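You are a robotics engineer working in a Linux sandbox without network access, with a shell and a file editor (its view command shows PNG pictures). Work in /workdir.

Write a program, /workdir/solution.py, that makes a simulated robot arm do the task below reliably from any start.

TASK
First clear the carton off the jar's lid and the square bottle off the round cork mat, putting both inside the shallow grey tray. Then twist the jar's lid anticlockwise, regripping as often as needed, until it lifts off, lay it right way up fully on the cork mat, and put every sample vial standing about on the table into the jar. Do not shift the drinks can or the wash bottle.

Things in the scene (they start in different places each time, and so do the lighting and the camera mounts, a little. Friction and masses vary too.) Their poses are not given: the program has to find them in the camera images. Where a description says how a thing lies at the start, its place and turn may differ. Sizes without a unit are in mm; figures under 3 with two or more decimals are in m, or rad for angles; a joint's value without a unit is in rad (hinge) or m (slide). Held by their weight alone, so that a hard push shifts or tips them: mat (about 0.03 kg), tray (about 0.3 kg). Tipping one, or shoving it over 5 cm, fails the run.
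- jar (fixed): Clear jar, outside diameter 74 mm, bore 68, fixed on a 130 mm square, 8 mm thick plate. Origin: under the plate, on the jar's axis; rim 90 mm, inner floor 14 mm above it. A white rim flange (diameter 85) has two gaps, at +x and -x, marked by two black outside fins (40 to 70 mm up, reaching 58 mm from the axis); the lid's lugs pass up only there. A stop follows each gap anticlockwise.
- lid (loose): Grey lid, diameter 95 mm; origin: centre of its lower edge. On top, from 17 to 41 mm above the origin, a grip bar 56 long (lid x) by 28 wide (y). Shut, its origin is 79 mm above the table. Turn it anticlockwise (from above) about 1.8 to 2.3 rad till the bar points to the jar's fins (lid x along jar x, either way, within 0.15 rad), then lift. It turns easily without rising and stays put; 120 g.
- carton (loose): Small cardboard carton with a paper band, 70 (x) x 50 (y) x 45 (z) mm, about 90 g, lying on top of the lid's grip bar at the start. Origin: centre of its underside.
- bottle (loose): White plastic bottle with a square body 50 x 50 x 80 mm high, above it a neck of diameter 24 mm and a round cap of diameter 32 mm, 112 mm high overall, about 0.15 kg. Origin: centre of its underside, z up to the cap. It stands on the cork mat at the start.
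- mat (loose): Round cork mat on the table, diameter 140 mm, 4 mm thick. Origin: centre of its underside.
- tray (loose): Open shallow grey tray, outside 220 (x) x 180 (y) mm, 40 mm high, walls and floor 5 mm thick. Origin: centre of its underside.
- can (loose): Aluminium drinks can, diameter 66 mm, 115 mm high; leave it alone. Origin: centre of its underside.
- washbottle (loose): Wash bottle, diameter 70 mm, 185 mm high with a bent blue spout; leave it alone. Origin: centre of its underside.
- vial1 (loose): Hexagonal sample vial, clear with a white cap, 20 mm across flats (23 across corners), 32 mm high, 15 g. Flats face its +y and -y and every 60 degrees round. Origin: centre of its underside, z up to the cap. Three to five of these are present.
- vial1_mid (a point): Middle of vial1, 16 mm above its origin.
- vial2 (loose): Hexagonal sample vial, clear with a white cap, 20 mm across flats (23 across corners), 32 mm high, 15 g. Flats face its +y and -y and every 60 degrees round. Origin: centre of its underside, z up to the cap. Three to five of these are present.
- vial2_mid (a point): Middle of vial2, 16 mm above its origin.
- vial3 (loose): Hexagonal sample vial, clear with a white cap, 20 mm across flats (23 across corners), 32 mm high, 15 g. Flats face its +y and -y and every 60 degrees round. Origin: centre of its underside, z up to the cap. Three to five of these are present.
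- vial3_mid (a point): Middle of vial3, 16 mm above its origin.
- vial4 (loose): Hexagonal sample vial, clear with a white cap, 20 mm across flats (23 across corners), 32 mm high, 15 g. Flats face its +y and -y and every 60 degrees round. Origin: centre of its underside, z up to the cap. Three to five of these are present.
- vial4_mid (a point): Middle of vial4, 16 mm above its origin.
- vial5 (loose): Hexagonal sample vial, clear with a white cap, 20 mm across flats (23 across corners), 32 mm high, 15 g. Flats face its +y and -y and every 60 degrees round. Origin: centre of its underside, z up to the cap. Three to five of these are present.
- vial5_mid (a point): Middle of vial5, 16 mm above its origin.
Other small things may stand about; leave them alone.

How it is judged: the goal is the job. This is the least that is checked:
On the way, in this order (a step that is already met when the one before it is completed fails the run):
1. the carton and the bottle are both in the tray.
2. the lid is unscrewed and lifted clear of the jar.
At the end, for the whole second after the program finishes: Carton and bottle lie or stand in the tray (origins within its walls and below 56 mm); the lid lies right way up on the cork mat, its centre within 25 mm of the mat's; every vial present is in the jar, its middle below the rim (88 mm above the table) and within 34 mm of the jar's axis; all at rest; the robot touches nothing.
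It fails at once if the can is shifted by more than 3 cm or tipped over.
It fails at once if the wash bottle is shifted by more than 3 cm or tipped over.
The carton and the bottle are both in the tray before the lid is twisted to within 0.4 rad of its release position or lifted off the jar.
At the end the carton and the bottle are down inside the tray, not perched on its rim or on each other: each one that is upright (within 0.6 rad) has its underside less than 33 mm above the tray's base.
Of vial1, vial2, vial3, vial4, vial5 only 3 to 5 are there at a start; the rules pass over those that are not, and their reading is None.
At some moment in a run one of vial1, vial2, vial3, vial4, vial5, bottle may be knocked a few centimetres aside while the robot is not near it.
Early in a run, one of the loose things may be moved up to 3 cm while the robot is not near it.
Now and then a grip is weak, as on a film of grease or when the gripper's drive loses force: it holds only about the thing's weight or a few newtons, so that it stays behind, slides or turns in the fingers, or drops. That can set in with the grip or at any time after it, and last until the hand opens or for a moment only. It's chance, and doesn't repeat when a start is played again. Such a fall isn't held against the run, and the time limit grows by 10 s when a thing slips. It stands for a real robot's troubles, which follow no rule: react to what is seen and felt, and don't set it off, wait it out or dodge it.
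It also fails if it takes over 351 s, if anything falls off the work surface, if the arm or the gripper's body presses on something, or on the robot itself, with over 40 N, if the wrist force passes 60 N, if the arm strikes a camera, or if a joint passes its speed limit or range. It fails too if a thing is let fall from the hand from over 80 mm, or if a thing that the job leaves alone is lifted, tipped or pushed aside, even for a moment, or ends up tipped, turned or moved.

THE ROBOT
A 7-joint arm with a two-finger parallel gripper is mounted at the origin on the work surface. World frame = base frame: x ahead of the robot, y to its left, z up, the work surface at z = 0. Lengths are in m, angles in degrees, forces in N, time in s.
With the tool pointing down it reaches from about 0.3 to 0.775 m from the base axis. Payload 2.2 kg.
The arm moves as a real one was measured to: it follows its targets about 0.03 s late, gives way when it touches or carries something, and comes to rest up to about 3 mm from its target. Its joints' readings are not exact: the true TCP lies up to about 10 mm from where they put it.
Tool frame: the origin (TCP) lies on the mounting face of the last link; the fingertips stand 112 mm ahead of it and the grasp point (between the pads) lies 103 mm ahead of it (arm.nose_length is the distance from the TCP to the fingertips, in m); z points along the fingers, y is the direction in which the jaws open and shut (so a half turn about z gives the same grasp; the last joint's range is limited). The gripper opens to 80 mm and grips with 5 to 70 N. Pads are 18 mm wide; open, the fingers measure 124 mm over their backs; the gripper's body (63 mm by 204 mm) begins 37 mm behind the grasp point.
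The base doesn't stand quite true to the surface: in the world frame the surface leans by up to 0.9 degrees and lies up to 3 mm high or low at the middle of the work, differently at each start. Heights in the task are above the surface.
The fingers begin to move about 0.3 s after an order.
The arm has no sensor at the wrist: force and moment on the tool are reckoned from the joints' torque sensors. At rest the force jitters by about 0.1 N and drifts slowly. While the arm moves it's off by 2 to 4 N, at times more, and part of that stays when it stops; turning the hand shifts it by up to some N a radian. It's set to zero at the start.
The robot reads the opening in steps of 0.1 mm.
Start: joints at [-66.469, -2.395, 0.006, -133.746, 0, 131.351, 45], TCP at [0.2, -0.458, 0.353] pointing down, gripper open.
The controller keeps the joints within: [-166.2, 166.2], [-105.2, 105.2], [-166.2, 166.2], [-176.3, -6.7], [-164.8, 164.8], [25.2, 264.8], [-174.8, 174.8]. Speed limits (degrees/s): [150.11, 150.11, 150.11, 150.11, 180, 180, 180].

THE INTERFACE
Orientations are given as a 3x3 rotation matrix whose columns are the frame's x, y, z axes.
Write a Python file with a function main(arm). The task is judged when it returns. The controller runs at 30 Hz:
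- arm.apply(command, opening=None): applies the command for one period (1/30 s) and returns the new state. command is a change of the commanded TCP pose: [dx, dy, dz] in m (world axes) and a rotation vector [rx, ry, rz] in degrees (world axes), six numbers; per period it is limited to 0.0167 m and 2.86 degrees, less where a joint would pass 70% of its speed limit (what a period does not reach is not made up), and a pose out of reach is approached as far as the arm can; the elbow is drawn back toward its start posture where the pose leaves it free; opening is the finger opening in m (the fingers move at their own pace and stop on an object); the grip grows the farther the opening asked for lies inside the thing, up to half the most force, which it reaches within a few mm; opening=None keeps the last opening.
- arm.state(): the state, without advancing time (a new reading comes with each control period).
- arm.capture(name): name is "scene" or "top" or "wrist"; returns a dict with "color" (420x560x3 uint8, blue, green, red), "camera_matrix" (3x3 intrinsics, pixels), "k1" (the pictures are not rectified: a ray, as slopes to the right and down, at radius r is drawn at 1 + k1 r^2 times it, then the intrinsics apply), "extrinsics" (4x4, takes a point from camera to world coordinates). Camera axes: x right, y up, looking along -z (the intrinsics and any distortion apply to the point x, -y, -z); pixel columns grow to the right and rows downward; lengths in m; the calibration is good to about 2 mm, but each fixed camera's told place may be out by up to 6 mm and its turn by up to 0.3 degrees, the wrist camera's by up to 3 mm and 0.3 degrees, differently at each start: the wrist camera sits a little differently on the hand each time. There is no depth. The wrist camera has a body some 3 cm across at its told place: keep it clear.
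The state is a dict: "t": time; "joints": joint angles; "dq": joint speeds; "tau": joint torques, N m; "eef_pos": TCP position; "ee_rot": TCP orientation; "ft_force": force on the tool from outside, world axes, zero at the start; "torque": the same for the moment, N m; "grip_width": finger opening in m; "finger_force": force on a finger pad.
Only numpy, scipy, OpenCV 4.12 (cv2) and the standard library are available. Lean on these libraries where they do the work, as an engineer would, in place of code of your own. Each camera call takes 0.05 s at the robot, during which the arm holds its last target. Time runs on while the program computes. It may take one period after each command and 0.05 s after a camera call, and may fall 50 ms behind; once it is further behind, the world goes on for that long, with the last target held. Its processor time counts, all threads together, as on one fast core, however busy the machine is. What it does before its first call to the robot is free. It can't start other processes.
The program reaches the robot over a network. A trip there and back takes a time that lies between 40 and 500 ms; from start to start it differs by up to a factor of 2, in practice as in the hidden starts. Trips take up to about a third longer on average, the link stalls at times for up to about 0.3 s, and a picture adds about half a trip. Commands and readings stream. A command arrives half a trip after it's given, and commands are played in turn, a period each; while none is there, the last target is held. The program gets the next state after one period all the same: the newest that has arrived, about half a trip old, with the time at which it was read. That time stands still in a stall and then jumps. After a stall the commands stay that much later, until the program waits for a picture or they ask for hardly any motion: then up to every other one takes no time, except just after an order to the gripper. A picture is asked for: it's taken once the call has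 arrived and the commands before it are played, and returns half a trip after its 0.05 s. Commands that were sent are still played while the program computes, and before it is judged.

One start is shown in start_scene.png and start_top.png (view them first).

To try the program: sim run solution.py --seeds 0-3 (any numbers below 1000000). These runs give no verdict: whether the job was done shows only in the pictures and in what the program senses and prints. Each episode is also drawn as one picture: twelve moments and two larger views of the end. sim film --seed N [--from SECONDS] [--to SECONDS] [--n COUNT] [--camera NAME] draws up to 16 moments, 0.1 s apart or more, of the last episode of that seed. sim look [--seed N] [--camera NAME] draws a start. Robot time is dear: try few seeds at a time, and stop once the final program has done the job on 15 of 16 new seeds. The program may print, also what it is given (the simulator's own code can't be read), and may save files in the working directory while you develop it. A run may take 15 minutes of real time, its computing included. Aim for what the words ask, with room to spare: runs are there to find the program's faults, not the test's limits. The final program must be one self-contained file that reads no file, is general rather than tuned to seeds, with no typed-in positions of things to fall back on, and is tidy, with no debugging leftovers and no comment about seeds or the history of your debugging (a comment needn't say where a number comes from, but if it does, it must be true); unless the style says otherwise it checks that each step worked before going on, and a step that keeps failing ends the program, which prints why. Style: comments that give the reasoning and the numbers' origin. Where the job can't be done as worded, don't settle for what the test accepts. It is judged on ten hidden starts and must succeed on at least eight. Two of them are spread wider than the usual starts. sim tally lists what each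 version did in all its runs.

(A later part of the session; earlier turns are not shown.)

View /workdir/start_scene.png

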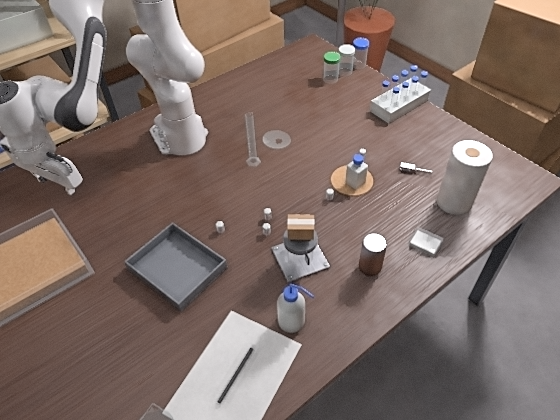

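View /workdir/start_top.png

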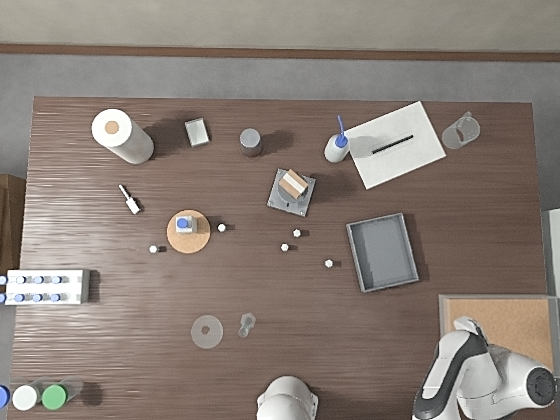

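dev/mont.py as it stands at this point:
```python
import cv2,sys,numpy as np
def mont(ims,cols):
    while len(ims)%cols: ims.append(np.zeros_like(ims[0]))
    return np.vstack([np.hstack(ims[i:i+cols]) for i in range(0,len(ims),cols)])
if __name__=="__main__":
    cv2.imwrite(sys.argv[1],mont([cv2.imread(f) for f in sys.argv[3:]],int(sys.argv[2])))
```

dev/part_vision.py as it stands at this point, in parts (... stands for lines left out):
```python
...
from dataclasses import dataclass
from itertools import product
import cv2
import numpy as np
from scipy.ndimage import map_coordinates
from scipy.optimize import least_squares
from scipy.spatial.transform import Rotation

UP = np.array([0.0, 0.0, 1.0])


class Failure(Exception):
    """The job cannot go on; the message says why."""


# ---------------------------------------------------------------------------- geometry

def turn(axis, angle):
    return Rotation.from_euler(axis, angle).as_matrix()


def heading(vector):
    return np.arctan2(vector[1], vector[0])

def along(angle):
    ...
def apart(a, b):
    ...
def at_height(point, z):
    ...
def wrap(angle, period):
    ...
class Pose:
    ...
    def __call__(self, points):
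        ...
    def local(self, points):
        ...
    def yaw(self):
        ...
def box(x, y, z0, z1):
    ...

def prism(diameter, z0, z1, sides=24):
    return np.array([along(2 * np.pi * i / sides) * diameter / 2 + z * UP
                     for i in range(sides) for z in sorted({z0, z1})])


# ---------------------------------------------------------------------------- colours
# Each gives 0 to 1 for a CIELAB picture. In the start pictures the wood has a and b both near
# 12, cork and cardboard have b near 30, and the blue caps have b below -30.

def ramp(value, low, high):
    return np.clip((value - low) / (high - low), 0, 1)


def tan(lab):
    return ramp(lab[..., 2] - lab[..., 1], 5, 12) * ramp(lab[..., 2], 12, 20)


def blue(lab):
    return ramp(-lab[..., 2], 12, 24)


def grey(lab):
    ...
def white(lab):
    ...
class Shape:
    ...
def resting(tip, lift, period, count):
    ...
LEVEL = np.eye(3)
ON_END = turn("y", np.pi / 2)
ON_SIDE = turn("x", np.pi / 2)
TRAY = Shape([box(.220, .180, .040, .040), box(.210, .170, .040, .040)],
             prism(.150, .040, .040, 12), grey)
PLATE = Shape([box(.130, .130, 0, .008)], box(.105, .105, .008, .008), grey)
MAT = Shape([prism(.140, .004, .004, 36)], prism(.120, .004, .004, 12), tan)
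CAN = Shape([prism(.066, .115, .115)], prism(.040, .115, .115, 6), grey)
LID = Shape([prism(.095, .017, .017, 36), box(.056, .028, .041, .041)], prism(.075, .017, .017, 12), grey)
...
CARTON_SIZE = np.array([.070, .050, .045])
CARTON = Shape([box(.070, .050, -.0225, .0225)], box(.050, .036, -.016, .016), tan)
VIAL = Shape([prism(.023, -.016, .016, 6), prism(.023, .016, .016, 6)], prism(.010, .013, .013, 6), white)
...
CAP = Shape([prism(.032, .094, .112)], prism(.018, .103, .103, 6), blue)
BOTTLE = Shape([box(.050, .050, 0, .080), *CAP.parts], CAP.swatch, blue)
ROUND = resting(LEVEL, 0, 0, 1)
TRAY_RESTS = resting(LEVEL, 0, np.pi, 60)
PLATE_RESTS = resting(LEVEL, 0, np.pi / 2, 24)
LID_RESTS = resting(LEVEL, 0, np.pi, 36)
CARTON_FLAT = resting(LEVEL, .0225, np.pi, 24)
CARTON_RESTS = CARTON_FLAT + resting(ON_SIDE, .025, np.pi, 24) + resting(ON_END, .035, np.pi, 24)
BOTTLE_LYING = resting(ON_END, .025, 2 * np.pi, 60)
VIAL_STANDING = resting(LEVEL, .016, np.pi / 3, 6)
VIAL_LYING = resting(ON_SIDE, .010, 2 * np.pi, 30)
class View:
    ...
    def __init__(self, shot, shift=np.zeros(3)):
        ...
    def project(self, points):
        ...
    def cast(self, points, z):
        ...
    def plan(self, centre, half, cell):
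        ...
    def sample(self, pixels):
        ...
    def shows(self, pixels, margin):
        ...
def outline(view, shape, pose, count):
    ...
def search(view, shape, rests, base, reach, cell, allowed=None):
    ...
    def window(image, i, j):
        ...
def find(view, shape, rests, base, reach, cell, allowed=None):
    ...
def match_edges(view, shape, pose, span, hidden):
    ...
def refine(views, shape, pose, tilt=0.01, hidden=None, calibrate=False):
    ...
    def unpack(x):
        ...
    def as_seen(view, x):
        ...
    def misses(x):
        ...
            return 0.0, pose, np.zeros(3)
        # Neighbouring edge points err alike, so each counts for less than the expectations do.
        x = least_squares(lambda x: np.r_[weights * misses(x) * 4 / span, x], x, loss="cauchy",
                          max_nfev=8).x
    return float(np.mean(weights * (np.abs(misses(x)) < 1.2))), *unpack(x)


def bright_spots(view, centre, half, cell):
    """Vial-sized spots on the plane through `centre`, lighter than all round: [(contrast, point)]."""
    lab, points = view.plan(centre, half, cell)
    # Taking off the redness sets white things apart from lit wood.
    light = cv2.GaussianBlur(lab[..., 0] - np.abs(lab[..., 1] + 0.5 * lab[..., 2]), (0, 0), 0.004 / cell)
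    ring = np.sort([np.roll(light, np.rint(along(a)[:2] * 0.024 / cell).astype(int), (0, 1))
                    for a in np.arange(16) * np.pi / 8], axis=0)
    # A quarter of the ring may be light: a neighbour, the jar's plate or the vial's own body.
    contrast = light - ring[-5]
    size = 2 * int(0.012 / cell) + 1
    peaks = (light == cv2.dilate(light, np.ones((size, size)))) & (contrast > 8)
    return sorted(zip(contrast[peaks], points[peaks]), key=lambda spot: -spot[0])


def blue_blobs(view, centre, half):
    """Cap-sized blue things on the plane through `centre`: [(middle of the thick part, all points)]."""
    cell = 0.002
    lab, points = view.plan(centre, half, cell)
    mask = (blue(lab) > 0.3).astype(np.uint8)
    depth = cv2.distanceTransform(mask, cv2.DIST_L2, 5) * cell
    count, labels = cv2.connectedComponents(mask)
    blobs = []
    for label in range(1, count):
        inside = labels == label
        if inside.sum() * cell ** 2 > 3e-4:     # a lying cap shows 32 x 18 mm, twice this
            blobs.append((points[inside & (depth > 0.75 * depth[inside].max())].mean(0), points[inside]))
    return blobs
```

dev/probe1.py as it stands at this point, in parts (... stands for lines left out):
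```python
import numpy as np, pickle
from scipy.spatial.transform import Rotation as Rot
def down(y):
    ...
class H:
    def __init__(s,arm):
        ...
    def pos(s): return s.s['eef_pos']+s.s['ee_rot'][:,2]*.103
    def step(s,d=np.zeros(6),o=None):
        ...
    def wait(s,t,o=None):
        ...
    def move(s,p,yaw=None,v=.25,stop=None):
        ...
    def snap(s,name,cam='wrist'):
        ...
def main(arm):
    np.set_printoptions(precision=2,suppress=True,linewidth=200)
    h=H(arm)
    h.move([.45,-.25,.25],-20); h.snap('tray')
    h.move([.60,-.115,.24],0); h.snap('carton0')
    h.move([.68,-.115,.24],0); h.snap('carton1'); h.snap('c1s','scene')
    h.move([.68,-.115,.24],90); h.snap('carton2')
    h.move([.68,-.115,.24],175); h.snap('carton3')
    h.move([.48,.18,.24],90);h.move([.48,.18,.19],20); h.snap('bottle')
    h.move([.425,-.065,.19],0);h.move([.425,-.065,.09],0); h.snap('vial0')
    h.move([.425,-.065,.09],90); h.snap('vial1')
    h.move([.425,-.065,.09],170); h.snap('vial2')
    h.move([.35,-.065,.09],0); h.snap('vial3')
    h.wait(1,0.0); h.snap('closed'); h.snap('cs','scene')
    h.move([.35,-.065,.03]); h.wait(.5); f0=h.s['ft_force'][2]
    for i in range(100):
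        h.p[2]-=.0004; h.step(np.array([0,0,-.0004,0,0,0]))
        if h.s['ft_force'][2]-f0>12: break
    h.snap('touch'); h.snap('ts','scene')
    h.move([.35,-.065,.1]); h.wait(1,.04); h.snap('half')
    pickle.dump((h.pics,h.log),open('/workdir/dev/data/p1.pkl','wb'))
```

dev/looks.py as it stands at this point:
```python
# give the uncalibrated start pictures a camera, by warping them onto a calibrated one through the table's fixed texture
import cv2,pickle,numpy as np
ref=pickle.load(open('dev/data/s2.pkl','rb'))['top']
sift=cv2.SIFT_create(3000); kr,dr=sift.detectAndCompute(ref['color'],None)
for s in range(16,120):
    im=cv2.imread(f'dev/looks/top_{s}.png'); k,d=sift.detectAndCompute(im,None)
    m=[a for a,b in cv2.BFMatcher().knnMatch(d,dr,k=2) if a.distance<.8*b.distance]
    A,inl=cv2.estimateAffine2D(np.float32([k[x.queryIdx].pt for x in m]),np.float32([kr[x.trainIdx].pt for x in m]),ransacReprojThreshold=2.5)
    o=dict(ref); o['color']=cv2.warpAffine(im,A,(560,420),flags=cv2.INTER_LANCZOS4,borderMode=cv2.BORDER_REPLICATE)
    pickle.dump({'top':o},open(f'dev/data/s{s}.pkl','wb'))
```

```bash
cd /workdir; python3 - <<'E'
s=open('dev/part_vision.py').read()
s=s.replace('''# Each gives 0 to 1 for a CIELAB picture. In the start pictures the wood has a and b both near
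# 12, cork and cardboard have b near 30, and the blue caps have b below -30.
''','''# Each gives 0 to 1 for a CIELAB picture. Measured in 60 top pictures: b - a is 1 to 4 for the
# wood and 9 to 16 for cork and cardboard; a + b/2 is 9 to 15 for the wood and about 0 for greys.
''')
s=s.replace("ramp(lab[..., 2] - lab[..., 1], 5, 12) * ramp(lab[..., 2], 12, 20)","ramp(lab[..., 2] - lab[..., 1], 4, 9) * ramp(lab[..., 2], 9, 14)")
s=s.replace("14, 7)","10, 5)").replace("ramp(-lab[..., 2], 12, 24)","ramp(-lab[..., 2], 10, 22)")
s=s.replace('''class Failure(Exception):
    """The job cannot go on; the message says why."""
''','''class Failure(Exception):
    """The job cannot go on; the message says why."""


class Setback(Exception):
    """A step has not worked, but the hand may safely open and the step be tried again."""
''')
a=s.index('def bright_spots'); b=s.index('def blue_blobs')
s=s[:a]+'''def bright_spots(view, centre, half):
    """Spots on the plane through `centre` that are lighter than their surroundings.

    Gives (contrast, length, point) for each; the length is that of the whole light patch.
    """
    cell = 0.002
    lab, points = view.plan(centre, half, cell)
    # Taking off the redness sets white things apart from lit wood.
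    light = cv2.GaussianBlur(lab[..., 0] - np.abs(lab[..., 1] + 0.5 * lab[..., 2]), (0, 0), 0.004 / cell)
    ring = np.sort([np.roll(light, np.rint(along(a)[:2] * 0.024 / cell).astype(int), (0, 1))
                    for a in np.arange(16) * np.pi / 8], axis=0)
    # A quarter of the ring may be light: a neighbour, the jar's plate or the vial's own body.
    contrast = light - ring[-5]
    spots = []
    for i, j in np.argwhere((light == cv2.dilate(light, np.ones((11, 11)))) & (contrast > 8)):
        patch = (light > light[i, j] - 0.5 * contrast[i, j]).astype(np.uint8)
        cv2.floodFill(patch, None, (int(j), int(i)), 2)
        length = max(cv2.minAreaRect(np.argwhere(patch == 2).astype(np.int32))[1]) * cell
        spots.append((contrast[i, j], length, points[i, j]))
    return spots


def change(view, earlier):
    """A function giving, for points, how much a fixed camera's picture has changed round them."""
    difference = view.lab - earlier.lab
    difference -= np.median(difference[::4, ::4], axis=(0, 1))      # the exposure may have moved
    amount = cv2.dilate(np.linalg.norm(cv2.GaussianBlur(difference, (0, 0), 1.2), axis=-1), np.ones((3, 3)))
    return lambda points: map_coordinates(amount, np.moveaxis(view.project(points)[..., ::-1], -1, 0), order=0)


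'''+s[b:]
open('dev/part_vision.py','w').write(s)
E
cat > dev/part_task.py <<'E'


# ---------------------------------------------------------------------------- the hand

GRASP_DEPTH = 0.103     # TCP to grasp point
TIP = 0.009             # grasp point to fingertips
WIDEST = 0.080
TIME_LIMIT = 345        # s, a little inside the task's 351


@dataclass
class Stance:
    """A hand pose: grasp point, heading of the tool's x axis, and lean about the closing axis."""
    p: np.ndarray
    yaw: float
    lean: float = 0.0

    @property
    def pose(self):
        return Pose(self.p, turn("z", self.yaw) @ turn("x", np.pi) @ turn("y", self.lean))

    def at(self, z):
        return Stance(at_height(self.p, z), self.yaw, self.lean)

    def toward(self, goal, share):
        """Part of the way to `goal`, on an arc round the base so as never to cut in too close."""
        def polar(s):
            return np.array([np.hypot(*s.p[:2]), heading(s.p), s.p[2], s.yaw, s.lean])
        radius, bearing, z, yaw, lean = (1 - share) * polar(self) + share * polar(goal)
        return Stance(radius * along(bearing) + z * UP, yaw, lean)

    @property
    def possible(self):
        # The last joint reads about 45 degrees less the yaw counted from the arm's bearing, so its
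        # range of 174.8 either way allows -130 to 220; 20 are kept back for the elbow's swing.
        twist = np.degrees(self.yaw - heading(self.p))
        # A leaning hand moves the wrist, some 0.21 behind the grasp point, in or out.
        wrist = np.hypot(*self.pose([0, 0, -0.21])[:2])
        return -110 <= twist <= 200 and 0.29 <= wrist <= 0.775


def block_of(xs, ys, zs):
    return np.array(list(product(xs, ys, zs)), float)


def finger_points(opening):
    """In the wrist pictures a finger is 14 mm thick along the pad and widens above it to 23."""
    pad = block_of((-.009, 0, .009), opening / 2 + np.array([0, .007, .014]), (TIP, -.009))
    root = block_of((-.010, .010), opening / 2 + np.array([0, .012, .023]), (-.020,))
    return np.vstack([pad, root, pad * [1, -1, 1], root * [1, -1, 1]])


# The gripper's body (underside and long faces) and the wrist above it, from the grasp point.
BODY_POINTS = np.vstack([block_of(np.linspace(-.0315, .0315, 5), np.linspace(-.102, .102, 15), (-.037,)),
                         block_of((-.0315, .0315), np.linspace(-.102, .102, 11), (-.065, -.100)),
                         prism(.110, -.210, -.130, 10)])


class Hand:
    """Smooth moves of the grasp point, moves that stop on touch, and the fingers."""

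    def __init__(self, arm):
        self.arm = arm
        self.state = arm.state()
        self.stance = Stance(self.measured.p, self.measured.yaw)
        self.opening = WIDEST
        self.held_width = None
        camera = self.measured.local(np.asarray(arm.capture("wrist")["extrinsics"])[:3, 3])
        self.body = np.vstack([BODY_POINTS, camera + block_of(*[(-.017, 0, .017)] * 3)])

    @property
    def measured(self):
        rotation = np.asarray(self.state["ee_rot"])
        return Pose(self.state["eef_pos"] + GRASP_DEPTH * rotation[:, 2], rotation)

    @property
    def force(self):
        return np.asarray(self.state["ft_force"])

    def send(self, start, end):
        """One control period, in which the target changes by what lies between two poses."""
        shift = end([0, 0, -GRASP_DEPTH]) - start([0, 0, -GRASP_DEPTH])
        swing = Rotation.from_matrix(end.R @ start.R.T).as_rotvec(degrees=True)
        self.state = self.arm.apply(np.r_[shift, swing], self.opening)
        if self.state["t"] > TIME_LIMIT:
            raise Failure("out of time")
        if self.held_width and self.state["grip_width"] < 0.5 * self.held_width:
            self.held_width = None
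            raise Setback("it slipped from the fingers")

    def step(self, stance=None):
        previous, self.stance = self.stance, stance or self.stance
        self.send(previous.pose, self.stance.pose)

    def wait(self, done, seconds, readings=1):
        """Hold still until `done()` for some fresh readings in a row; they repeat while the link stalls."""
        start = last = self.state["t"]
        streak = 0
        while streak < readings and last - start < seconds:
            self.step()
            if self.state["t"] > last:
                last = self.state["t"]
                streak = streak + 1 if done() else 0
        return streak >= readings

    @staticmethod
    def ease(seconds):
        """Shares of the way, one per period, for a half-cosine move (peak speed 1.57 times the mean)."""
        return (1 - np.cos(np.linspace(0, np.pi, int(np.ceil(30 * seconds)) + 1)[1:])) / 2

    def move(self, goal):
        # Peaks of 0.3 m/s, 1.2 m/s^2 and 1.3 rad/s stay under the controller's limits per period.
        start = self.stance
        length = np.linalg.norm(goal.p - start.p)
        seconds = max(1.57 * length / 0.3, np.sqrt(4.93 * length / 1.2),
                      1.57 * abs(goal.yaw - start.yaw) / 1.3, 1.57 * abs(goal.lean - start.lean) / 0.5)
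        for share in self.ease(seconds):
            self.step(start.toward(goal, share))

    def error(self):
        return (np.linalg.norm(self.measured.p - self.stance.p),
                Rotation.from_matrix(self.measured.R @ self.stance.pose.R.T).magnitude())

    def settle(self, tolerance=0.004):
        """Come to rest in free space, and make up for what the arm has fallen short by."""
        def still():
            return np.abs(self.state["dq"]).max() < 2.0

        for _ in range(4):
            self.wait(lambda: still() and self.error()[0] < 0.004 and self.error()[1] < 0.015, 1.0, 3)
            distance, angle = self.error()
            if distance < tolerance and angle < 0.015:
                return
            start, end = self.measured, self.stance.pose
            swing = Rotation.from_matrix(end.R @ start.R.T).as_rotvec()
            path = [Pose(start.p + share * (end.p - start.p), Rotation.from_rotvec(share * swing).as_matrix() @ start.R)
                    for share in np.r_[0, self.ease(0.1 + 15 * distance + 3 * angle)]]
            for a, b in zip(path, path[1:]):
                self.send(a, b)
            self.wait(lambda: False, 0.25)
        if self.error()[0] > 0.006:
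            raise Failure(f"the arm cannot get to {self.stance.p.round(3)}")

    def feel(self, z, limit=7.0):
        """Go straight up or down to `z` unless touching. Gives the distance left, or None if untouched.

        The arm gives way by about 1 mm to 4 N. The target never leads the reading by more than
        6 mm, which keeps the force near 25 N at most however late the readings are. The default
        limit is well above the 2 to 4 N by which the force is off in motion.
        """
        sign = np.sign(z - self.stance.p[2])
        base = self.force[2]

        def touching():
            return sign * (base - self.force[2]) > limit

        stuck = 0
        while not touching() and abs(z - self.stance.p[2]) > 1e-6 and stuck < 60:
            lead = sign * (self.stance.p[2] - self.measured.p[2])
            advance = np.clip(0.006 - lead, 0, min(0.0013, abs(z - self.stance.p[2])))
            stuck = stuck + 1 if advance < 1e-4 else 0
            self.step(self.stance.at(self.stance.p[2] + sign * advance))
        if not touching():
            self.wait(lambda: touching() or abs(self.measured.p[2] - z) < 0.001, 0.6, 2)
        if not touching() and stuck < 60:
            return None
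        self.move(self.stance.at(self.measured.p[2]))       # takes the load off
        return abs(self.stance.p[2] - z)

    def twist(self, angle):
        """Turn a thing that has a fixed axis, giving way sideways if the hand is not quite on it."""
        yaw, base, base_torque = self.stance.yaw, self.force[:2], self.state["torque"][2]
        for share in self.ease(0.3 + 1.57 * abs(angle) / 0.8):
            push = self.force[:2] - base
            size = np.linalg.norm(push)
            if size > 30 or abs(self.state["torque"][2] - base_torque) > 2.0:
                raise Setback("the lid jammed")
            # Up to 6 N may be the force reading's own drift as the hand turns. The gain relieves
            # 4% of the rest per period, slow enough to be stable with half a second's delay.
            give = push * max(0, 1 - 6 / max(size, 1e-6)) * 1e-5
            self.step(Stance(self.stance.p + np.r_[give, 0], yaw + share * angle))
        self.wait(lambda: self.error()[1] < 0.015, 1.0, 3)

    def open(self, opening):
        self.held_width = None
        self.opening = min(opening, WIDEST)
        return self.wait(lambda: abs(self.state["grip_width"] - self.opening) < 0.0015, 2.5)

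    def close(self, width):
        """Grip a thing of about this width, and check that it is there and firmly held."""
        widths = [self.state["grip_width"]]

        def stopped():
            widths.append(self.state["grip_width"])
            return widths[-1] < widths[0] - 0.002 and abs(widths[-1] - widths[-2]) < 0.0003

        self.opening = 0.0
        self.wait(stopped, 2.5, 5)
        if abs(widths[-1] - width) > 0.006:
            raise Setback(f"the fingers closed to {1000 * widths[-1]:.0f} mm, not {1000 * width:.0f}")
        if self.state["finger_force"] < 12:     # a sound grip reads 35 N
            raise Setback("the grip is weak")
        self.held_width = widths[-1]


# ---------------------------------------------------------------------------- clearance

def block(centre, top, radius=0.0, size=(0, 0), yaw=0.0):
    """An obstacle standing on the table: a rectangle grown by `radius`, with its top at z = `top`."""
    return [centre[0], centre[1], yaw, size[0] / 2, size[1] / 2, radius, top]


def block_round(points):
    """The smallest block that holds these points."""
    centre, size, degrees = cv2.minAreaRect(points[:, :2].astype(np.float32) * 1000)
    return block(np.array(centre) / 1000, points[:, 2].max(), 0, np.array(size) / 1000, np.radians(degrees))


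def gaps(points, blocks):
    """For each point and block: the gap seen from above (negative inside), and the height over its top."""
    x, y, yaw, half_x, half_y, radius, top = np.array(blocks).T
    dx, dy = points[:, :1] - x, points[:, 1:2] - y
    u = np.abs(dx * np.cos(yaw) + dy * np.sin(yaw)) - half_x
    v = np.abs(dy * np.cos(yaw) - dx * np.sin(yaw)) - half_y
    beside = np.hypot(np.maximum(u, 0), np.maximum(v, 0)) + np.minimum(np.maximum(u, v), 0) - radius
    return beside, points[:, 2:] - top


def clearances(points, blocks):
    """Least gap to each block. Blocks have no overhangs, so a clear pose is clear all the way up."""
    return np.maximum(*gaps(points, blocks)).min(0)


def crowding(clear):
    """Cost of a pose: 0 with 20 mm to spare all round, 1 with 10 mm to one block, 4 when touching it."""
    return (np.maximum(0.020 - clear, 0) ** 2).sum() / 0.010 ** 2


# ---------------------------------------------------------------------------- the job

@dataclass
class Grip:
    """One way to hold a thing."""
    point: np.ndarray       # grasp point
    across: float           # heading along which the fingers close
    width: float
    cost: float = 0.0
    slack: float = 0.004    # how far short of the point the fingertips may touch down


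# The top pictures are searched over the table in front of the robot, out to a little beyond its reach.
AREA_MIDDLE, AREA_HALF = np.array([0.56, 0, 0]), np.array([0.36, 0.58])
RIM, SEATED, BAR_TOP = 0.090, 0.079, 0.120      # heights on the jar
ATTEMPTS = 5


def carton_grips(pose):
    top = pose(CARTON.parts[0])[:, 2].max()
    point = at_height(pose.p, max(pose.p[2], top - 0.023))      # the gripper's body stays 14 mm above it
    # The 70 mm way leaves each finger only 5 mm, so it is the last resort.
    return [Grip(point, heading(axis), size, 6.0 * (size > 0.06) + 20 * axis[2] ** 2, 0.010)
            for axis, size in zip(pose.R.T, CARTON_SIZE) if abs(axis[2]) < 0.6]


def bottle_grips(pose):
    if pose.R[2, 2] > 0.7:
        # The gripper's body would meet the cap before the pads were well down on the square part.
        return [Grip(pose([0, 0, 0.103]), angle, 0.032) for angle in np.arange(12) * np.pi / 12]
    return [Grip(pose([0, 0, z]) + 0.002 * UP, heading(pose.R[:, 2]) + np.pi / 2, 0.050, cost, 0.010)
            for z, cost in ((0.044, 0), (0.030, 1), (0.058, 1))]


def lid_grips(pose):
    point = pose([0, 0, 0.032])         # the pads then cover the top 18 mm of the bar
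    return [Grip(point, pose.yaw + np.pi / 2, 0.028, 0, 0.007), Grip(point, pose.yaw, 0.056, 1.5, 0.007)]


def is_standing(pose):
    return abs(pose.R[2, 2]) > 0.7


def vial_grips(pose):
    if is_standing(pose):
        # By its top 12 mm, so that it hangs well down into the jar. Pads that meet the flats a
        # little askew turn the vial into line.
        return [Grip(pose.p + 0.013 * UP, pose.yaw + np.pi / 2 + k * np.pi / 3 + skew, 0.021, 4 * abs(skew))
                for k in range(3) for skew in (0, -0.17, 0.17, -0.35, 0.35)]
    # A lying vial is only 20 mm high, so the fingertips feel their way down to the table.
    point, axis = pose.p - 0.003 * UP, heading(pose.R[:, 2])
    return [Grip(point, axis + np.pi / 2, 0.022, 0, 0.011), Grip(point, axis, 0.032, 3, 0.011)]


class Job:
    def __init__(self, arm):
        self.arm = arm
        self.hand = Hand(arm)
        self.parked = self.hand.stance          # at the start the arm hides nothing from the cameras
        self.camera_shift = np.zeros(3)
        self.top_offset = np.zeros(3)           # from the top camera's frame to the arm's
        self.levels = []                        # points of the table, as the wrist camera found them
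        self.blocks = {}
        self.load = np.zeros((0, 3))            # points of the thing in hand, in the hand's frame
        self.vials = []                         # rough places of the vials still on the table
        self.first_top = self.jar = self.tray = self.mat = self.wash = None

    def say(self, message):
        print(f"{self.hand.state['t']:5.1f} s  {message}")

    # ------------------------------------------------------------------------ knowing the scene

    def ground(self, point):
        """The table under a point; it leans, so the nearest measurements count most."""
        if not self.levels:
            return at_height(point, 0.0)
        weights = [1 / (apart(point, level) + 0.03) ** 2 for level in self.levels]
        return at_height(point, np.average([level[2] for level in self.levels], weights=weights))

    def fixed_view(self, name="top"):
        view = View(self.arm.capture(name))
        if name == "top":
            view.eye += self.top_offset
        return view

    def look(self):
        self.hand.settle()
        return View(self.arm.capture("wrist"), self.camera_shift)

    def must_find(self, name, least, *search_arguments):
        score, pose = find(*search_arguments)
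        if score < least:
            raise Failure(f"cannot see the {name}")
        return pose

    def note_tray(self, pose):
        self.tray = pose
        top = pose.p[2] + 0.040
        self.blocks["tray"] = (
            [block(pose([x, 0, 0]), top, 0, (.005, .180), pose.yaw) for x in (-.1075, .1075)]
            + [block(pose([0, y, 0]), top, 0, (.220, .005), pose.yaw) for y in (-.0875, .0875)])

    def note_jar(self):
        z = self.jar.p[2]
        self.blocks["jar"] = [block(self.jar.p, z + RIM, 0.0425)]
        # Both axes of the plate are given fins until the lid's bar has told which one has them.
        self.blocks["fins"] = [block(self.jar.p, z + 0.070, 0, (.116, .008), self.jar.yaw + k * np.pi / 2)
                               for k in range(2)]
        self.blocks["lid"] = [block(self.jar.p, z + BAR_TOP, 0.0475)]

    def in_tray(self, points, margin=0.0):
        return (np.abs(self.tray.local(points)[..., :2]) < np.array([.105, .085]) + margin).all(-1)

    def survey(self, top):
        """Bring the loose furniture up to date from a top picture; gives the bottle's cap, if seen."""
        if self.tray is None:
            places, reach = (AREA_MIDDLE, AREA_MIDDLE), AREA_HALF
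        else:
            places, reach = (self.tray.p, self.mat.p), 0.06
        self.note_tray(self.must_find("tray", 0.3, top, TRAY, TRAY_RESTS, self.ground(places[0]), reach, 0.003))
        self.mat = self.must_find("mat", 0.2, top, MAT, ROUND, self.ground(places[1]), reach, 0.002)

        # The wash bottle's cap, which stands about 145 mm up, is the largest blue thing off the mat.
        blobs = blue_blobs(top, self.ground(AREA_MIDDLE) + 0.145 * UP, AREA_HALF + [0.1, 0])
        if self.wash is None:
            choice = [blob for blob in blobs if apart(blob[0], self.mat.p) > 0.08]
        else:
            choice = [blob for blob in blobs if apart(blob[0], self.wash) < 0.05]
        if not choice:
            raise Failure("cannot see the wash bottle")
        self.wash, patch = max(choice, key=lambda blob: len(blob[1]))
        z = self.ground(self.wash)[2]
        tip = top.cast(patch[apart(patch.T, self.wash).argmax()], z + 0.175)
        spout = heading(tip - self.wash)
        self.blocks["wash bottle"] = [block(self.wash, z + 0.160, 0.035),
                                      block(self.wash + 0.035 * along(spout), z + 0.187, 0.008, (.070, 0), spout)]

        def free(points):
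            return np.all([apart(points.T, p).T > 0.07 for p in (self.jar.p, self.mat.p, self.wash)]
                          + [~self.in_tray(points)], axis=0)

        can = self.must_find("can", 0.35, top, CAN, ROUND, self.ground(AREA_MIDDLE), AREA_HALF, 0.002, free)
        self.blocks["can"] = [block(can.p, self.ground(can.p)[2] + 0.115, 0.035)]
        self.note_vials(self.spot_vials(top))
        caps = [blob for blob in blobs if apart(blob[0], self.wash) > 0.03 and np.hypot(*blob[0][:2]) < 0.85]
        return top.cast(max(caps, key=lambda blob: len(blob[1]))[0], z + 0.07) if caps else None

    def spot_vials(self, view, earlier=None):
        """Places where a fixed camera sees a vial, or something new since an `earlier` picture."""
        changed = change(view, earlier) if earlier else lambda points: [0]
        others = [b for name, blocks in self.blocks.items() if name not in ("tray", "vials", "fins") for b in blocks]
        places = []
        for contrast, length, point in bright_spots(view, self.ground(AREA_MIDDLE) + 0.022 * UP, AREA_HALF):
            # In the start pictures standing vials have a contrast of 35 and more, and the clear
            # glassware under 30. The length rules out white things that are bigger than a vial.
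            plain = contrast > 30 and length < 0.036
            if not (plain or changed(point[None])[0] > 14) or not 0.28 < np.hypot(*point[:2]) < 0.8:
                continue
            sight_line = np.array([view.cast(point, z) for z in np.arange(0.02, 0.19, 0.01)])
            if clearances(sight_line, others).min() > 0.001:
                places.append(self.ground(point))
        return places

    def note_vials(self, places):
        self.vials = places
        self.blocks["vials"] = [block(p, p[2] + 0.032, 0.013) for p in places]

    def park(self):
        self.travel(self.parked)
        self.hand.settle()

    def get_bearings(self):
        """Find the jar, and on it calibrate the wrist camera's place and the top camera's frame."""
        top = self.first_top = self.fixed_view()
        rough = self.jar = self.must_find("jar", 0.35, top, PLATE, PLATE_RESTS, AREA_MIDDLE, AREA_HALF, 0.003)
        rough = refine([top], PLATE, rough)[1]
        rough = top.cast(rough.p, 0.0)
        self.note_jar()
        self.blocks["carton"] = [block(rough, BAR_TOP + 0.045, 0.055)]
        self.survey(top)

        # Seen from three sides by turning only the last joint, the plate seems to move in a circle
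        # whose radius is the error in the camera's place.
        views = []
        for yaw in heading(rough) + np.radians([0, 85, 170]):
            self.travel(Stance(at_height(rough, 0.24), yaw))
            views.append(self.look())
        plate = self.must_find("jar", 0.2, views[0], PLATE, PLATE_RESTS, rough, 0.03, 0.0015)

        def behind_jar(view, points):
            return np.any([apart(view.cast(points, z).T, plate.p) < 0.055 for z in (.08, .12, .165)], axis=0)

        quality, self.jar, self.camera_shift = refine(views, PLATE, plate, hidden=behind_jar, calibrate=True)
        if quality < 0.5:
            raise Failure("cannot fit the jar's plate in the wrist pictures")
        self.levels.append(self.jar.p)
        self.top_offset = self.jar.p - rough
        top.eye += self.top_offset
        self.note_jar()
        self.say(f"jar at {self.jar.p.round(3)}; wrist camera off by {(1000 * self.camera_shift).round(1)} mm, "
                 f"top camera by {(1000 * self.top_offset).round(1)} mm")
        return self.survey(top)

    # ------------------------------------------------------------------------ moving among things

    def obstacles(self, *but):
        return [b for name, blocks in self.blocks.items() if name not in but for b in blocks]

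    def hand_points(self, opening):
        return np.vstack([self.hand.body, finger_points(opening), self.load])

    def safe_height(self, stances):
        """Lowest height of the grasp point at which hand and load pass 18 mm clear of everything."""
        points = self.hand_points(max(self.hand.opening, self.hand.state["grip_width"]))
        height = 0.0
        for stance in stances:
            moved = stance.at(0).pose(points)
            beside, above = gaps(moved, self.obstacles())
            height = max(height, np.max(-above[beside < 0.018], initial=0), self.ground(stance.p)[2] - moved[:, 2].min())
        return height + 0.018

    def travel(self, goal):
        """Up, across and down to `goal`, or to as low above it as is safe. Loads go no higher than they must."""
        start = self.hand.stance
        height = self.safe_height([start.toward(goal, share) for share in np.linspace(0, 1, 40)])
        end = max(goal.p[2], self.safe_height([goal]))
        self.hand.move(start.at(max(start.p[2], height)))
        self.hand.move(goal.at(max(end, height)))
        self.hand.move(goal.at(end))

    def yaws(self, angle, period):
        """The yaws equal to `angle` but for whole periods, over all that the last joint may allow."""
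        return [angle + k * period for k in range(-round(4 * np.pi / period), round(4 * np.pi / period) + 1)
                if -3.2 < angle + k * period < 4.8]

    def sight(self, place, height):
        """A wrist picture from well above a thing of this height, with room for it to have moved."""
        bearing = heading(place)
        yaw = bearing + np.clip(self.hand.stance.yaw - bearing, -1.6, 3.2)
        point = place - 0.03 * along(yaw)       # the camera sees little beyond itself
        point = np.clip(np.hypot(*point[:2]), 0.33, 0.74) * along(heading(point))
        self.travel(Stance(at_height(point, place[2] + height + 0.11), yaw))
        return self.look()

    def plan_grip(self, name, grips):
        """The grip, stance and opening with most room round them; upright and unturned if all else is equal."""
        blocks = self.obstacles(name)
        best = (np.inf,)
        for lean in (0, .26, -.26, .52, -.52, .78, -.78):
            for grip, room in product(grips, (0.024, 0.012)):
                opening = min(grip.width + room, WIDEST)
                for yaw in self.yaws(grip.across + np.pi / 2, np.pi):
                    stance = Stance(grip.point, yaw, lean)
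                    cost = grip.cost + 5 * abs(lean) + 1.2 * (room < 0.02) + 0.2 * abs(yaw - self.hand.stance.yaw)
                    if cost >= best[0] or not stance.possible:
                        continue
                    if stance.pose(self.hand.body)[:, 2].min() < self.ground(grip.point)[2] + 0.010:
                        continue
                    clear = clearances(stance.pose(self.hand_points(opening)), blocks)
                    if clear.min() > 0.001 and cost + crowding(clear) < best[0]:
                        best = (cost + crowding(clear), grip, stance, opening)
        if len(best) == 1:
            raise Setback("there is no room for the hand")
        return best[1:]

    def take(self, name, shape, pose, view, plan):
        """Look again from right above a thing found in `view`, then grip it. Gives its pose.

        `plan` maps the thing's pose to a grip, a stance and an opening.
        """
        def top():
            return pose(np.vstack(shape.parts))[:, 2].max()

        _, stance, self.hand.opening = plan(pose)
        self.travel(stance.at(top() + 0.055))
        views = [view, self.look()]
        # One picture leaves the height a little open, so the fit is begun at three points on its ray.
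        quality, pose, _ = max((refine(views, shape, Pose(view.cast(pose.p, pose.p[2] + dz), pose.R), 0.05)
                                for dz in (0, -0.008, 0.008)), key=lambda fit: fit[0])
        if quality < 0.35:
            raise Setback("the two wrist pictures do not agree")
        grip, stance, opening = plan(pose)
        self.hand.opening = opening
        self.travel(stance.at(self.hand.stance.p[2]))
        self.hand.open(opening)
        self.hand.move(stance.at(top() + TIP + 0.010))
        self.hand.settle(0.0012)
        short = self.hand.feel(stance.p[2])
        if short is not None:
            if short > grip.slack:
                raise Setback(f"the fingers touched {1000 * short:.0f} mm too early")
            self.hand.move(self.hand.stance.at(self.hand.stance.p[2] + 0.002))
        self.hand.close(grip.width)
        return pose

    def carry(self, name, points):
        """From now on the thing moves with the hand and is no obstacle."""
        self.load = self.hand.stance.pose.local(points)
        self.blocks.pop(name, None)

    def hang(self):
        """How far the load reaches below the grasp point."""
        return -self.hand.stance.at(0).pose(self.load)[:, 2].min()

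    def set_down(self, stance):
        """Lower the load by feel to a stance at which it should just rest; False if it lands on something."""
        self.travel(stance.at(stance.p[2] + 0.045))
        self.hand.move(stance.at(stance.p[2] + 0.045))
        self.hand.settle()
        short = self.hand.feel(stance.p[2] - 0.015)
        # A load that has slid in the fingers lands up to 20 mm early; on the tray's rim it is 35.
        return short is None or short < 0.015 + 0.024

    def let_go(self, room=0.016):
        """Open a little, so as not to brush anything, and draw the fingers up clear."""
        self.load = np.zeros((0, 3))
        if not self.hand.open(self.hand.state["grip_width"] + room):
            self.say("the fingers are slow to open")
        self.hand.move(self.hand.stance.at(self.hand.stance.p[2] + 0.045))

    def back_off(self, name, setback):
        """After a setback: let go, rise over whatever may have fallen, and clear the cameras' view."""
        self.say(f"{name}: {setback}")
        self.let_go(0.012)
        self.hand.move(self.hand.stance.at(max(self.hand.stance.p[2], 0.2)))
        self.park()

    # ------------------------------------------------------------------------ carton and bottle

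    def spot(self, top, shape, rests, height):
        """Where the top camera sees a thing that is either `height` up on the jar or has fallen."""
        changed = change(top, self.first_top)
        on_jar = find(top, shape, rests, self.jar.p + height * UP, 0.05, 0.002)
        fallen = find(top, shape, rests, self.ground(AREA_MIDDLE), AREA_HALF, 0.002,
                      lambda points: changed(points + 0.02 * UP) > 8)
        return self.ground(max(on_jar, fallen, key=lambda match: match[0])[1].p)

    def best_fit(self, view, options, reach, cell, allowed=None):
        """The best of several (shape, rests, base) in a wrist picture: (score, shape, pose)."""
        fits = []
        for shape, rests, base in options:
            score, pose = find(view, shape, rests, base, reach, cell, allowed)
            quality, pose, _ = refine([view], shape, pose, 0.05)
            fits.append((np.sqrt(max(score, 0) * quality), shape, pose))
        return max(fits, key=lambda fit: fit[0])

    def see_carton(self, place):
        heights = [BAR_TOP, BAR_TOP - 0.024, 0] if apart(place, self.jar.p) < 0.06 else [0.003, 0.020]
        self.blocks["carton"] = [block(place, place[2] + heights[0] + 0.050, 0.06)]
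        view = self.sight(place, max(heights) + 0.040)
        score, shape, pose = self.best_fit(view, [(CARTON, CARTON_RESTS, place + h * UP) for h in heights], 0.05, 0.001)
        if score < 0.35:
            raise Setback("the wrist camera does not see it")
        self.blocks["carton"] = [block_round(self.bulk(shape, pose))]
        return shape, pose, view

    def see_bottle(self, place):
        self.blocks["bottle"] = [block(place, place[2] + 0.120, 0.06)]
        view = self.sight(place, 0.100)
        base = place + 0.003 * UP
        score, shape, pose = max(self.best_fit(view, [(CAP, ROUND, base)], 0.07, 0.001, self.off_wash),
                                 self.best_fit(view, [(BOTTLE, BOTTLE_LYING, base)], 0.14, 0.0015),
                                 key=lambda fit: fit[0])
        if score < 0.4:
            raise Setback("the wrist camera does not see it")
        self.blocks["bottle"] = [block_round(self.bulk(shape, pose))]
        return shape, pose, view

    def off_wash(self, points):
        return apart(points.T, self.wash).T > 0.055

    @staticmethod
    def bulk(shape, pose):
        """Points all over a carton or bottle. An upright bottle's turn is not known: it counts as round."""
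        if shape is CAP:
            return np.vstack([pose(prism(.071, 0, .080, 16)), pose(CAP.parts[0][::6])])
        corners = shape.parts[0]
        grid = block_of(*np.linspace(corners.min(0), corners.max(0), 4).T)
        return pose(np.vstack([grid, *(part[::3] for part in shape.parts[1:])]))

    def plan_tray(self, name):
        """The stance for setting the load down in the tray.

        The carton goes to one end, to leave room for the bottle. The bottle is tall enough to be in
        the hand's way later, so it goes as far from the vials as it can, and the carton nearest them.
        """
        points = self.hand_points(self.hand.state["grip_width"] + 0.016)
        z = self.tray.p[2] + 0.005 + self.hang()
        first = name == "carton"
        xs = (-.052, -.044, .044, .052) if first else np.linspace(-.060, .060, 11)
        best = (np.inf, None)
        for x, y in product(xs, np.linspace(-.040, .040, 7)):
            point = at_height(self.tray([x, y, 0]), z)
            distance = min([apart(point, vial) for vial in self.vials] + [0.3])
            for yaw in self.yaws(self.tray.yaw, np.pi / 6):
                stance = Stance(point, yaw, self.hand.stance.lean)
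                cost = ((3 if first else -3) * distance + 0.1 * abs(yaw - self.hand.stance.yaw)
                        + 30 * max(np.hypot(*point[:2]) - 0.73, 0))
                if cost < best[0] and stance.possible:
                    clear = clearances(stance.pose(points), self.obstacles())
                    if clear.min() > 0.002 and cost + crowding(clear) < best[0]:
                        best = (cost + crowding(clear), stance)
        if best[1] is None:
            raise Failure(f"there is no room for the {name} in the tray")
        return best[1]

    def lies_in_tray(self, shape, pose):
        points = self.bulk(shape, pose)
        level = np.abs(pose.R[2]).max() > np.cos(0.2)
        return level and self.in_tray(points.mean(0), -0.015) and points[:, 2].min() < self.tray.p[2] + 0.020

    def put_in_tray(self, name, shape, pose):
        self.carry(name, self.bulk(shape, pose))
        self.hand.move(self.hand.stance.at(self.hand.stance.p[2] + 0.03))
        lookout = self.hand.stance
        for _ in range(3):
            # The tray may have been moved since the survey; from here the arm hides little of it.
            score, tray = find(self.fixed_view(), TRAY, TRAY_RESTS, self.ground(self.tray.p), 0.045, 0.003)
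            if score > 0.4:
                self.note_tray(tray)
            stance = self.plan_tray(name)
            if self.set_down(stance):
                self.blocks[name] = [block_round(self.hand.stance.pose(self.load))]
                self.let_go()
                return self.ground(stance.p)
            self.say(f"{name}: something is in the way in the tray")
            self.travel(lookout)
        raise Failure(f"the {name} will not go down into the tray")

    def stow(self, name, place, see, grips, spot):
        """Get a thing from `place` into the tray; `spot` finds it anew in a top picture."""
        for _ in range(ATTEMPTS + 1):
            try:
                if place is None:
                    raise Setback("the top camera does not see it")
                shape, pose, view = see(place)
                if self.lies_in_tray(shape, pose):
                    self.say(f"{name} is in the tray")
                    return
                pose = self.take(name, shape, pose, view, lambda pose: self.plan_grip(name, grips(pose)))
                place = self.put_in_tray(name, shape, pose)
            except Setback as setback:
                self.back_off(name, setback)
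                place = spot(self.fixed_view())
        raise Failure(f"could not get the {name} into the tray")

    def spot_carton(self, top):
        self.survey(top)
        return self.spot(top, CARTON, CARTON_RESTS, BAR_TOP)

    def spot_bottle(self, top):
        cap = self.survey(top)
        return None if cap is None else self.ground(cap)

    # ------------------------------------------------------------------------ the lid

    def see_lid(self, place):
        heights = [SEATED, SEATED + 0.012, 0.004] if apart(place, self.jar.p) < 0.06 else [0.002, 0.015]
        self.blocks["lid"] = [block(place, place[2] + max(heights) + 0.041, 0.06)]
        view = self.sight(place, max(heights) + 0.030)
        score, _, pose = self.best_fit(view, [(LID, LID_RESTS, place + h * UP) for h in heights], 0.04, 0.001)
        if score < 0.35:
            raise Setback("the wrist camera does not see it")
        self.note_lid(pose)
        return pose, view

    def note_lid(self, pose):
        self.blocks["lid"] = [block(pose.p, pose(LID.parts[0])[:, 2].max(), 0.0475), block_round(pose(LID.parts[1]))]

    def find_fins(self, lid):
        """The fins lie along one axis of the square plate: the one 1.8 to 2.3 rad on from the shut bar."""
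        yaw = lid.yaw + 2.05 + wrap(self.jar.yaw - lid.yaw - 2.05, np.pi / 2)
        self.jar = Pose(self.jar.p, turn("z", yaw))
        self.blocks["fins"] = [block(self.jar.p, self.jar.p[2] + 0.070, 0, (.116, .008), yaw)]

    def turn_left(self, lid):
        """How far the lid has yet to turn; slightly negative when it is past the gaps, against the stops."""
        return (self.jar.yaw - lid.yaw + 0.5) % np.pi - 0.5

    def is_seated(self, lid):
        return apart(lid.p, self.jar.p) < 0.010 and lid.p[2] < self.jar.p[2] + SEATED + 0.006

    def free_turn(self, stance, opening, angle, margin):
        """How much of a turn the hand can make before the last joint's limit or an obstacle."""
        blocks, points = self.obstacles("lid", "jar", "fins"), self.hand_points(opening)
        reached = None
        for part in np.linspace(0, angle, 40):
            turned = Stance(stance.p, stance.yaw + part)
            if not turned.possible or clearances(turned.pose(points), blocks).min() < margin:
                break
            reached = part
        return reached

    def plan_twist(self, lid):
        """The grip that allows most of the turn that is left: (grip, stance, opening, angle).

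        The bar can be held across or lengthwise, so a tall neighbour can be passed by regripping.
        """
        angle = self.turn_left(lid)
        for margin in (0.015, 0.008, 0.003):
            plans = []
            for grip in lid_grips(lid):
                opening = min(grip.width + 0.024, WIDEST)
                for yaw in self.yaws(grip.across + np.pi / 2, np.pi):
                    stance = Stance(grip.point, yaw)
                    part = self.free_turn(stance, opening, angle, margin)
                    if part is not None and (part == angle or part > 0.15):
                        cost = (10 * (part != angle) - abs(part) + 0.1 * grip.cost
                                + 0.02 * abs(yaw - self.hand.stance.yaw))
                        plans.append((cost, grip, stance, opening, part))
            if plans:
                return min(plans, key=lambda plan: plan[0])[1:]
        raise Setback("there is no room to turn it")

    def lift_off(self, lid, view):
        """Turn the seated lid and lift it off the jar. Gives its pose as gripped, or None to regrip."""
        lid = self.take("lid", LID, lid, view, lambda pose: self.plan_twist(pose)[:3])
        # The fingers have turned the bar square to themselves, so the hand's yaw tells the bar's.
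        bar = self.hand.measured.yaw + wrap(lid.yaw - self.hand.measured.yaw + np.pi / 4, np.pi / 2) * 0
        bar += np.round((lid.yaw - bar) / (np.pi / 2)) * np.pi / 2
        angle = self.turn_left(Pose(lid.p, turn("z", bar)))
        part = self.free_turn(self.hand.stance, self.hand.state["grip_width"], angle, 0.002)
        planned = self.plan_twist(lid)[3]
        if part is None or (planned != self.turn_left(lid) and abs(planned) < abs(part)):
            part = planned
        self.hand.twist(part)
        self.say(f"lid turned by {part:.2f} rad")
        lid = Pose(lid.p, turn("z", bar + part))
        if part != angle:
            self.let_go()
            return None
        self.carry("lid", lid(prism(.095, 0, .017, 20)))
        # 30 mm takes its lower edge well over the rim. It weighs 1.2 N; far more means the lugs have caught.
        if self.hand.feel(self.hand.stance.p[2] + 0.030, 14) is not None:
            raise Setback("it does not come free")
        self.say("lid is off")
        return lid

    def roomiest(self, point, yaws):
        """Of the stances at `point` with these yaws, the one with most room for hand and load."""
        points = self.hand_points(self.hand.state["grip_width"] + 0.016)
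        blocks = self.obstacles("jar", "fins") if apart(point, self.jar.p) < 0.03 else self.obstacles()
        rated = [(crowding(clear) + 0.2 * abs(stance.yaw - self.hand.stance.yaw), stance)
                 for stance in yaws if stance.possible
                 for clear in [clearances(stance.pose(points), blocks)] if clear.min() > 0.002]
        if not rated:
            raise Failure(f"there is no room for the hand at {point.round(3)}")
        return min(rated, key=lambda entry: entry[0])[1]

    def lay_on_mat(self):
        point = self.mat.p + (0.004 + self.hang()) * UP
        stances = [Stance(point, yaw, self.hand.stance.lean) for yaw in self.yaws(self.hand.stance.yaw, np.pi / 12)]
        if not self.set_down(self.roomiest(point, stances)):
            raise Failure("something lies on the mat")
        self.blocks["lid"] = [block_round(self.hand.stance.pose(self.load))]
        self.let_go()

    def lies_on_mat(self, lid, view):
        if apart(lid.p, self.mat.p) > 0.06:
            return False
        score, _, mat = self.best_fit(view, [(MAT, ROUND, self.ground(self.mat.p))], 0.03, 0.0015)
        if score > 0.4:
            self.mat = mat
            self.levels.append(mat.p)
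        # It is fully on the mat up to 22.5 mm off the middle.
        return apart(lid.p, self.mat.p) < 0.015 and lid.R[2, 2] > np.cos(0.12)

    def open_jar(self):
        place, shut = self.jar.p, True
        for _ in range(ATTEMPTS + 3):
            try:
                lid, view = self.see_lid(place)
                if shut:
                    self.find_fins(lid)
                    shut = False
                if self.lies_on_mat(lid, view):
                    self.say(f"lid is on the mat, {1000 * apart(lid.p, self.mat.p):.0f} mm off its middle")
                    return
                if not self.is_seated(lid):
                    lid = self.take("lid", LID, lid, view, lambda pose: self.plan_grip("lid", lid_grips(pose)))
                    self.carry("lid", lid(prism(.095, 0, .017, 20)))
                elif self.lift_off(lid, view) is None:
                    continue
                self.lay_on_mat()
                place = self.ground(self.mat.p)
            except Setback as setback:
                self.back_off("lid", setback)
                top = self.fixed_view()
                self.survey(top)
                place = self.spot(top, LID, LID_RESTS[::3], SEATED)
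        raise Failure("could not get the lid off the jar and onto the mat")

    # ------------------------------------------------------------------------ the vials

    def see_vial(self, place):
        """The vial at or near `place`, with the picture; None if there is none."""
        def outside_jar(points):
            return apart(points.T, self.jar.p).T > 0.044

        view = self.sight(place, 0.020)
        options = [(VIAL, VIAL_STANDING, place), (VIAL, VIAL_LYING, place)]
        for reach in (0.020, 0.075):        # the second in case it has been knocked aside
            score, _, pose = self.best_fit(view, options, reach, 0.0007, outside_jar)
            if score > 0.55:
                return pose, view
        return None

    def put_in_jar(self, standing, count):
        """Lower the vial in hand as far as the jar allows, and let it go.

        An upright vial hangs 20 mm below the fingertips. With those just above the rim it can go
        anywhere in the bore, so each gets its own place on a ring and they do not stack up; it then
        falls under 60 mm. Any other vial has to go in the middle, with the fingers in the bore.
        """
        spots = [(0.017, RIM + TIP + 0.002)] * 5 * standing + [(0.0, RIM + TIP - 0.022)]
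        for number, (radius, height) in enumerate(spots, count):
            # Steps of two fifths of a turn keep each vial far from the one before it.
            point = self.jar.p + radius * along(number * 0.8 * np.pi) + height * UP
            stance = self.roomiest(point, [Stance(point, yaw) for yaw in self.yaws(self.hand.stance.yaw, np.pi / 12)])
            self.travel(stance)
            self.hand.settle(0.0012)
            short = self.hand.feel(stance.p[2], 6)
            if short is None or short < (0.005 if radius else 0.012):
                self.let_go(0.005)
                return
            self.say(f"vial: touched {1000 * short:.0f} mm too early in the jar")
        raise Failure("the vial will not go down into the jar")

    def fetch_vial(self, place, count):
        """Put the vial at about `place` into the jar; False if there is none."""
        seen = self.see_vial(place)
        if seen is None:
            self.note_vials([p for p in self.vials if p is not place])
            return False
        pose, view = seen
        self.note_vials(sorted(self.vials, key=lambda p: apart(p, pose.p))[1:])
        self.blocks["vial"] = [block_round(pose(VIAL.parts[0]))]
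        try:
            pose = self.take("vial", VIAL, pose, view, lambda pose: self.plan_grip("vial", vial_grips(pose)))
        finally:
            del self.blocks["vial"]
        standing = is_standing(pose) and self.hand.stance.lean == 0
        self.carry("vial", pose(VIAL.parts[0]))
        self.put_in_jar(standing, count)
        return True

    def fill_jar(self):
        self.park()
        earlier = {name: self.fixed_view(name) for name in ("top", "scene")}
        self.survey(earlier["top"])
        expected = len(self.vials)
        self.say(f"{expected} vials seen")
        count, empty = 0, []
        for _ in range(ATTEMPTS + 3):
            try:
                while self.vials:
                    # Those far from the jar go first: a hard one nearby then has fewer neighbours.
                    place = max(self.vials, key=lambda p: apart(p, self.jar.p))
                    if self.fetch_vial(place, count):
                        count += 1
                        self.say(f"vial {count} is in the jar")
                    else:
                        self.say(f"no vial near {place[:2].round(3)}")
                        empty.append(place)
                self.park()
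            except Setback as setback:
                self.back_off("vial", setback)
                empty = []
            # The scene camera sees the strip behind the jar that is hidden from the top one.
            places = []
            for name, before in earlier.items():
                places += [p for p in self.spot_vials(self.fixed_view(name), before)
                           if all(apart(p, other) > 0.025 for other in places + empty)]
            self.note_vials(places)
            if not places:
                self.say(f"no vial is left outside the jar; {count} were put in by hand")
                return
        raise Failure("could not get every vial into the jar")

    def run(self):
        cap = self.get_bearings()
        bottle = self.ground(self.mat.p if cap is None else cap)
        self.blocks["bottle"] = [block(bottle, bottle[2] + 0.120, 0.07)]
        self.stow("carton", self.jar.p, self.see_carton, carton_grips, self.spot_carton)
        self.stow("bottle", bottle, self.see_bottle, bottle_grips, self.spot_bottle)
        self.park()
        self.survey(self.fixed_view())
        self.open_jar()
        self.fill_jar()


def main(arm):
    cv2.setNumThreads(1)        # processor time is charged for all threads together
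    job = Job(arm)
    try:
        job.run()
        job.say("done")
    except Failure as failure:
        job.say(f"giving up: {failure}")
E
cat dev/part_vision.py dev/part_task.py > solution.py
cat > dev/harness.py <<'E'
# development wrapper: records pictures, fits and forces around the unchanged solution
import sys,pickle,hashlib,traceback,numpy as np
sys.path.insert(0,'/workdir')
import solution as S
class Rec:
    def __init__(s,arm): s.arm=arm; s.pics=[]; s.log=[]; s.hook=None
    def state(s): return s.arm.state()
    def apply(s,c,o=None):
        if s.hook: c,o=s.hook(c,o)
        st=s.arm.apply(c,o); s.log.append((np.array(c),o,st)); return st
    def capture(s,n):
        d=s.arm.capture(n); s.pics.append(dict(d,name=n,t=s.arm.state()['t'])); return d
def run(arm,setup=None):
    np.set_printoptions(precision=4,suppress=True,linewidth=200)
    r=Rec(arm); J=S.Job; fits=[]
    bf=J.best_fit
    def best_fit(self,view,options,*a,**k):
        o=bf(self,view,options,*a,**k); nm=[n for n in dir(S) if getattr(S,n) is o[1]][0]
        fits.append((len(r.pics)-1,nm,o[0],o[2].p,o[2].R,self.camera_shift))
        self.say(f'   fit {nm} {o[0]:.2f} {o[2].p} up{o[2].R[2].round(2)}'); return o
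    J.best_fit=best_fit
    tk=J.take
    def take(self,*a):
        p=tk(self,*a); h=self.hand
        self.say(f'   took {p.p} up{p.R[2].round(2)} hand {h.stance.p} yaw {np.degrees(h.stance.yaw):.0f} lean {h.stance.lean} w {h.held_width:.4f} F {h.force.round(1)}'); return p
    J.take=take
    fl=S.Hand.feel
    def feel(self,z,*a):
        o=fl(self,z,*a)
        if o is not None: print(f'            touch {o*1000:.1f} short')
        return o
    S.Hand.feel=feel
    if setup: setup(r,S)
    try: S.main(r)
    except Exception: print(traceback.format_exc())
    finally:
        n=hashlib.md5(r.pics[0]['extrinsics'].round(3).tobytes()+r.pics[1]['extrinsics'].tobytes()).hexdigest()[:6]
        print('REC',n); pickle.dump((r.pics,r.log,fits),open(f'/workdir/dev/data/r_{n}.pkl','wb'))
def main(arm): run(arm)
E
cat > dev/go.sh <<'E'
#!/bin/bash
# go.sh program seeds : run and file the recordings under their seeds
cd /workdir; sim run $1 --seeds $2 > dev/last.log 2>&1; cat dev/last.log >> dev/all.log; cat dev/last.log
python3 - <<'P'
import re,os
for b in re.split(r'(?m)^(?=seed \d+:)',open('/workdir/dev/last.log').read()):
    m=re.match(r'seed (\d+):.*REC (\w+)',b,re.S)
    if m: os.rename(f'/workdir/dev/data/r_{m[2]}.pkl',f'/workdir/dev/data/run{m[1]}.pkl')
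P
E
chmod +x dev/go.sh
cat > dev/t_s.py <<'E'
import sys,pickle,time; sys.path.insert(0,'.'); sys.path.insert(0,'dev')
from solution import *; from mont import mont
np.set_printoptions(precision=3,suppress=True,linewidth=220)
P=pickle.load(open('dev/data/p1.pkl','rb'))[0][0]
class A:
    def state(s): return P['state']
    def capture(s,n): return P if n=='wrist' else s.d[n]
ims=[]
for s in range(120):
    a=A(); a.d=pickle.load(open(f'dev/data/s{s}.pkl','rb')); j=Job(a); v=j.fixed_view()
    sc,j.jar=find(v,PLATE,PLATE_RESTS,AREA_MIDDLE,AREA_HALF,.003); j.note_jar(); j.blocks['carton']=[block(j.jar.p,.165,.055)]
    cap=j.survey(v)
    j.blocks['bottle']=[block(cap,.12,.07)]
    V=j.spot_vials(v)
    sv=j.spot_vials(j.fixed_view('scene')) if 'scene' in a.d else []
    sp=sorted([(round(c),round(l*1000)) for c,l,p in bright_spots(v,AREA_MIDDLE+.022*UP,AREA_HALF) if c>24 and l<.05 and .28<np.hypot(*p[:2])<.8])
    can=j.blocks['can'][0]
    print(s,round(sc,2),len(j.vials),len(V),len(sv),sp,'wash',round(apart(j.wash,j.jar.p),3),'can',round(can[0],2),round(can[1],2),'cap',round(apart(cap,j.mat.p),3),'r',np.hypot(*j.tray.p[:2]).round(2),np.hypot(*j.jar.p[:2]).round(2),'vj',round(min(apart(x,j.jar.p) for x in V),3))
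E
python3 dev/t_s.py
```

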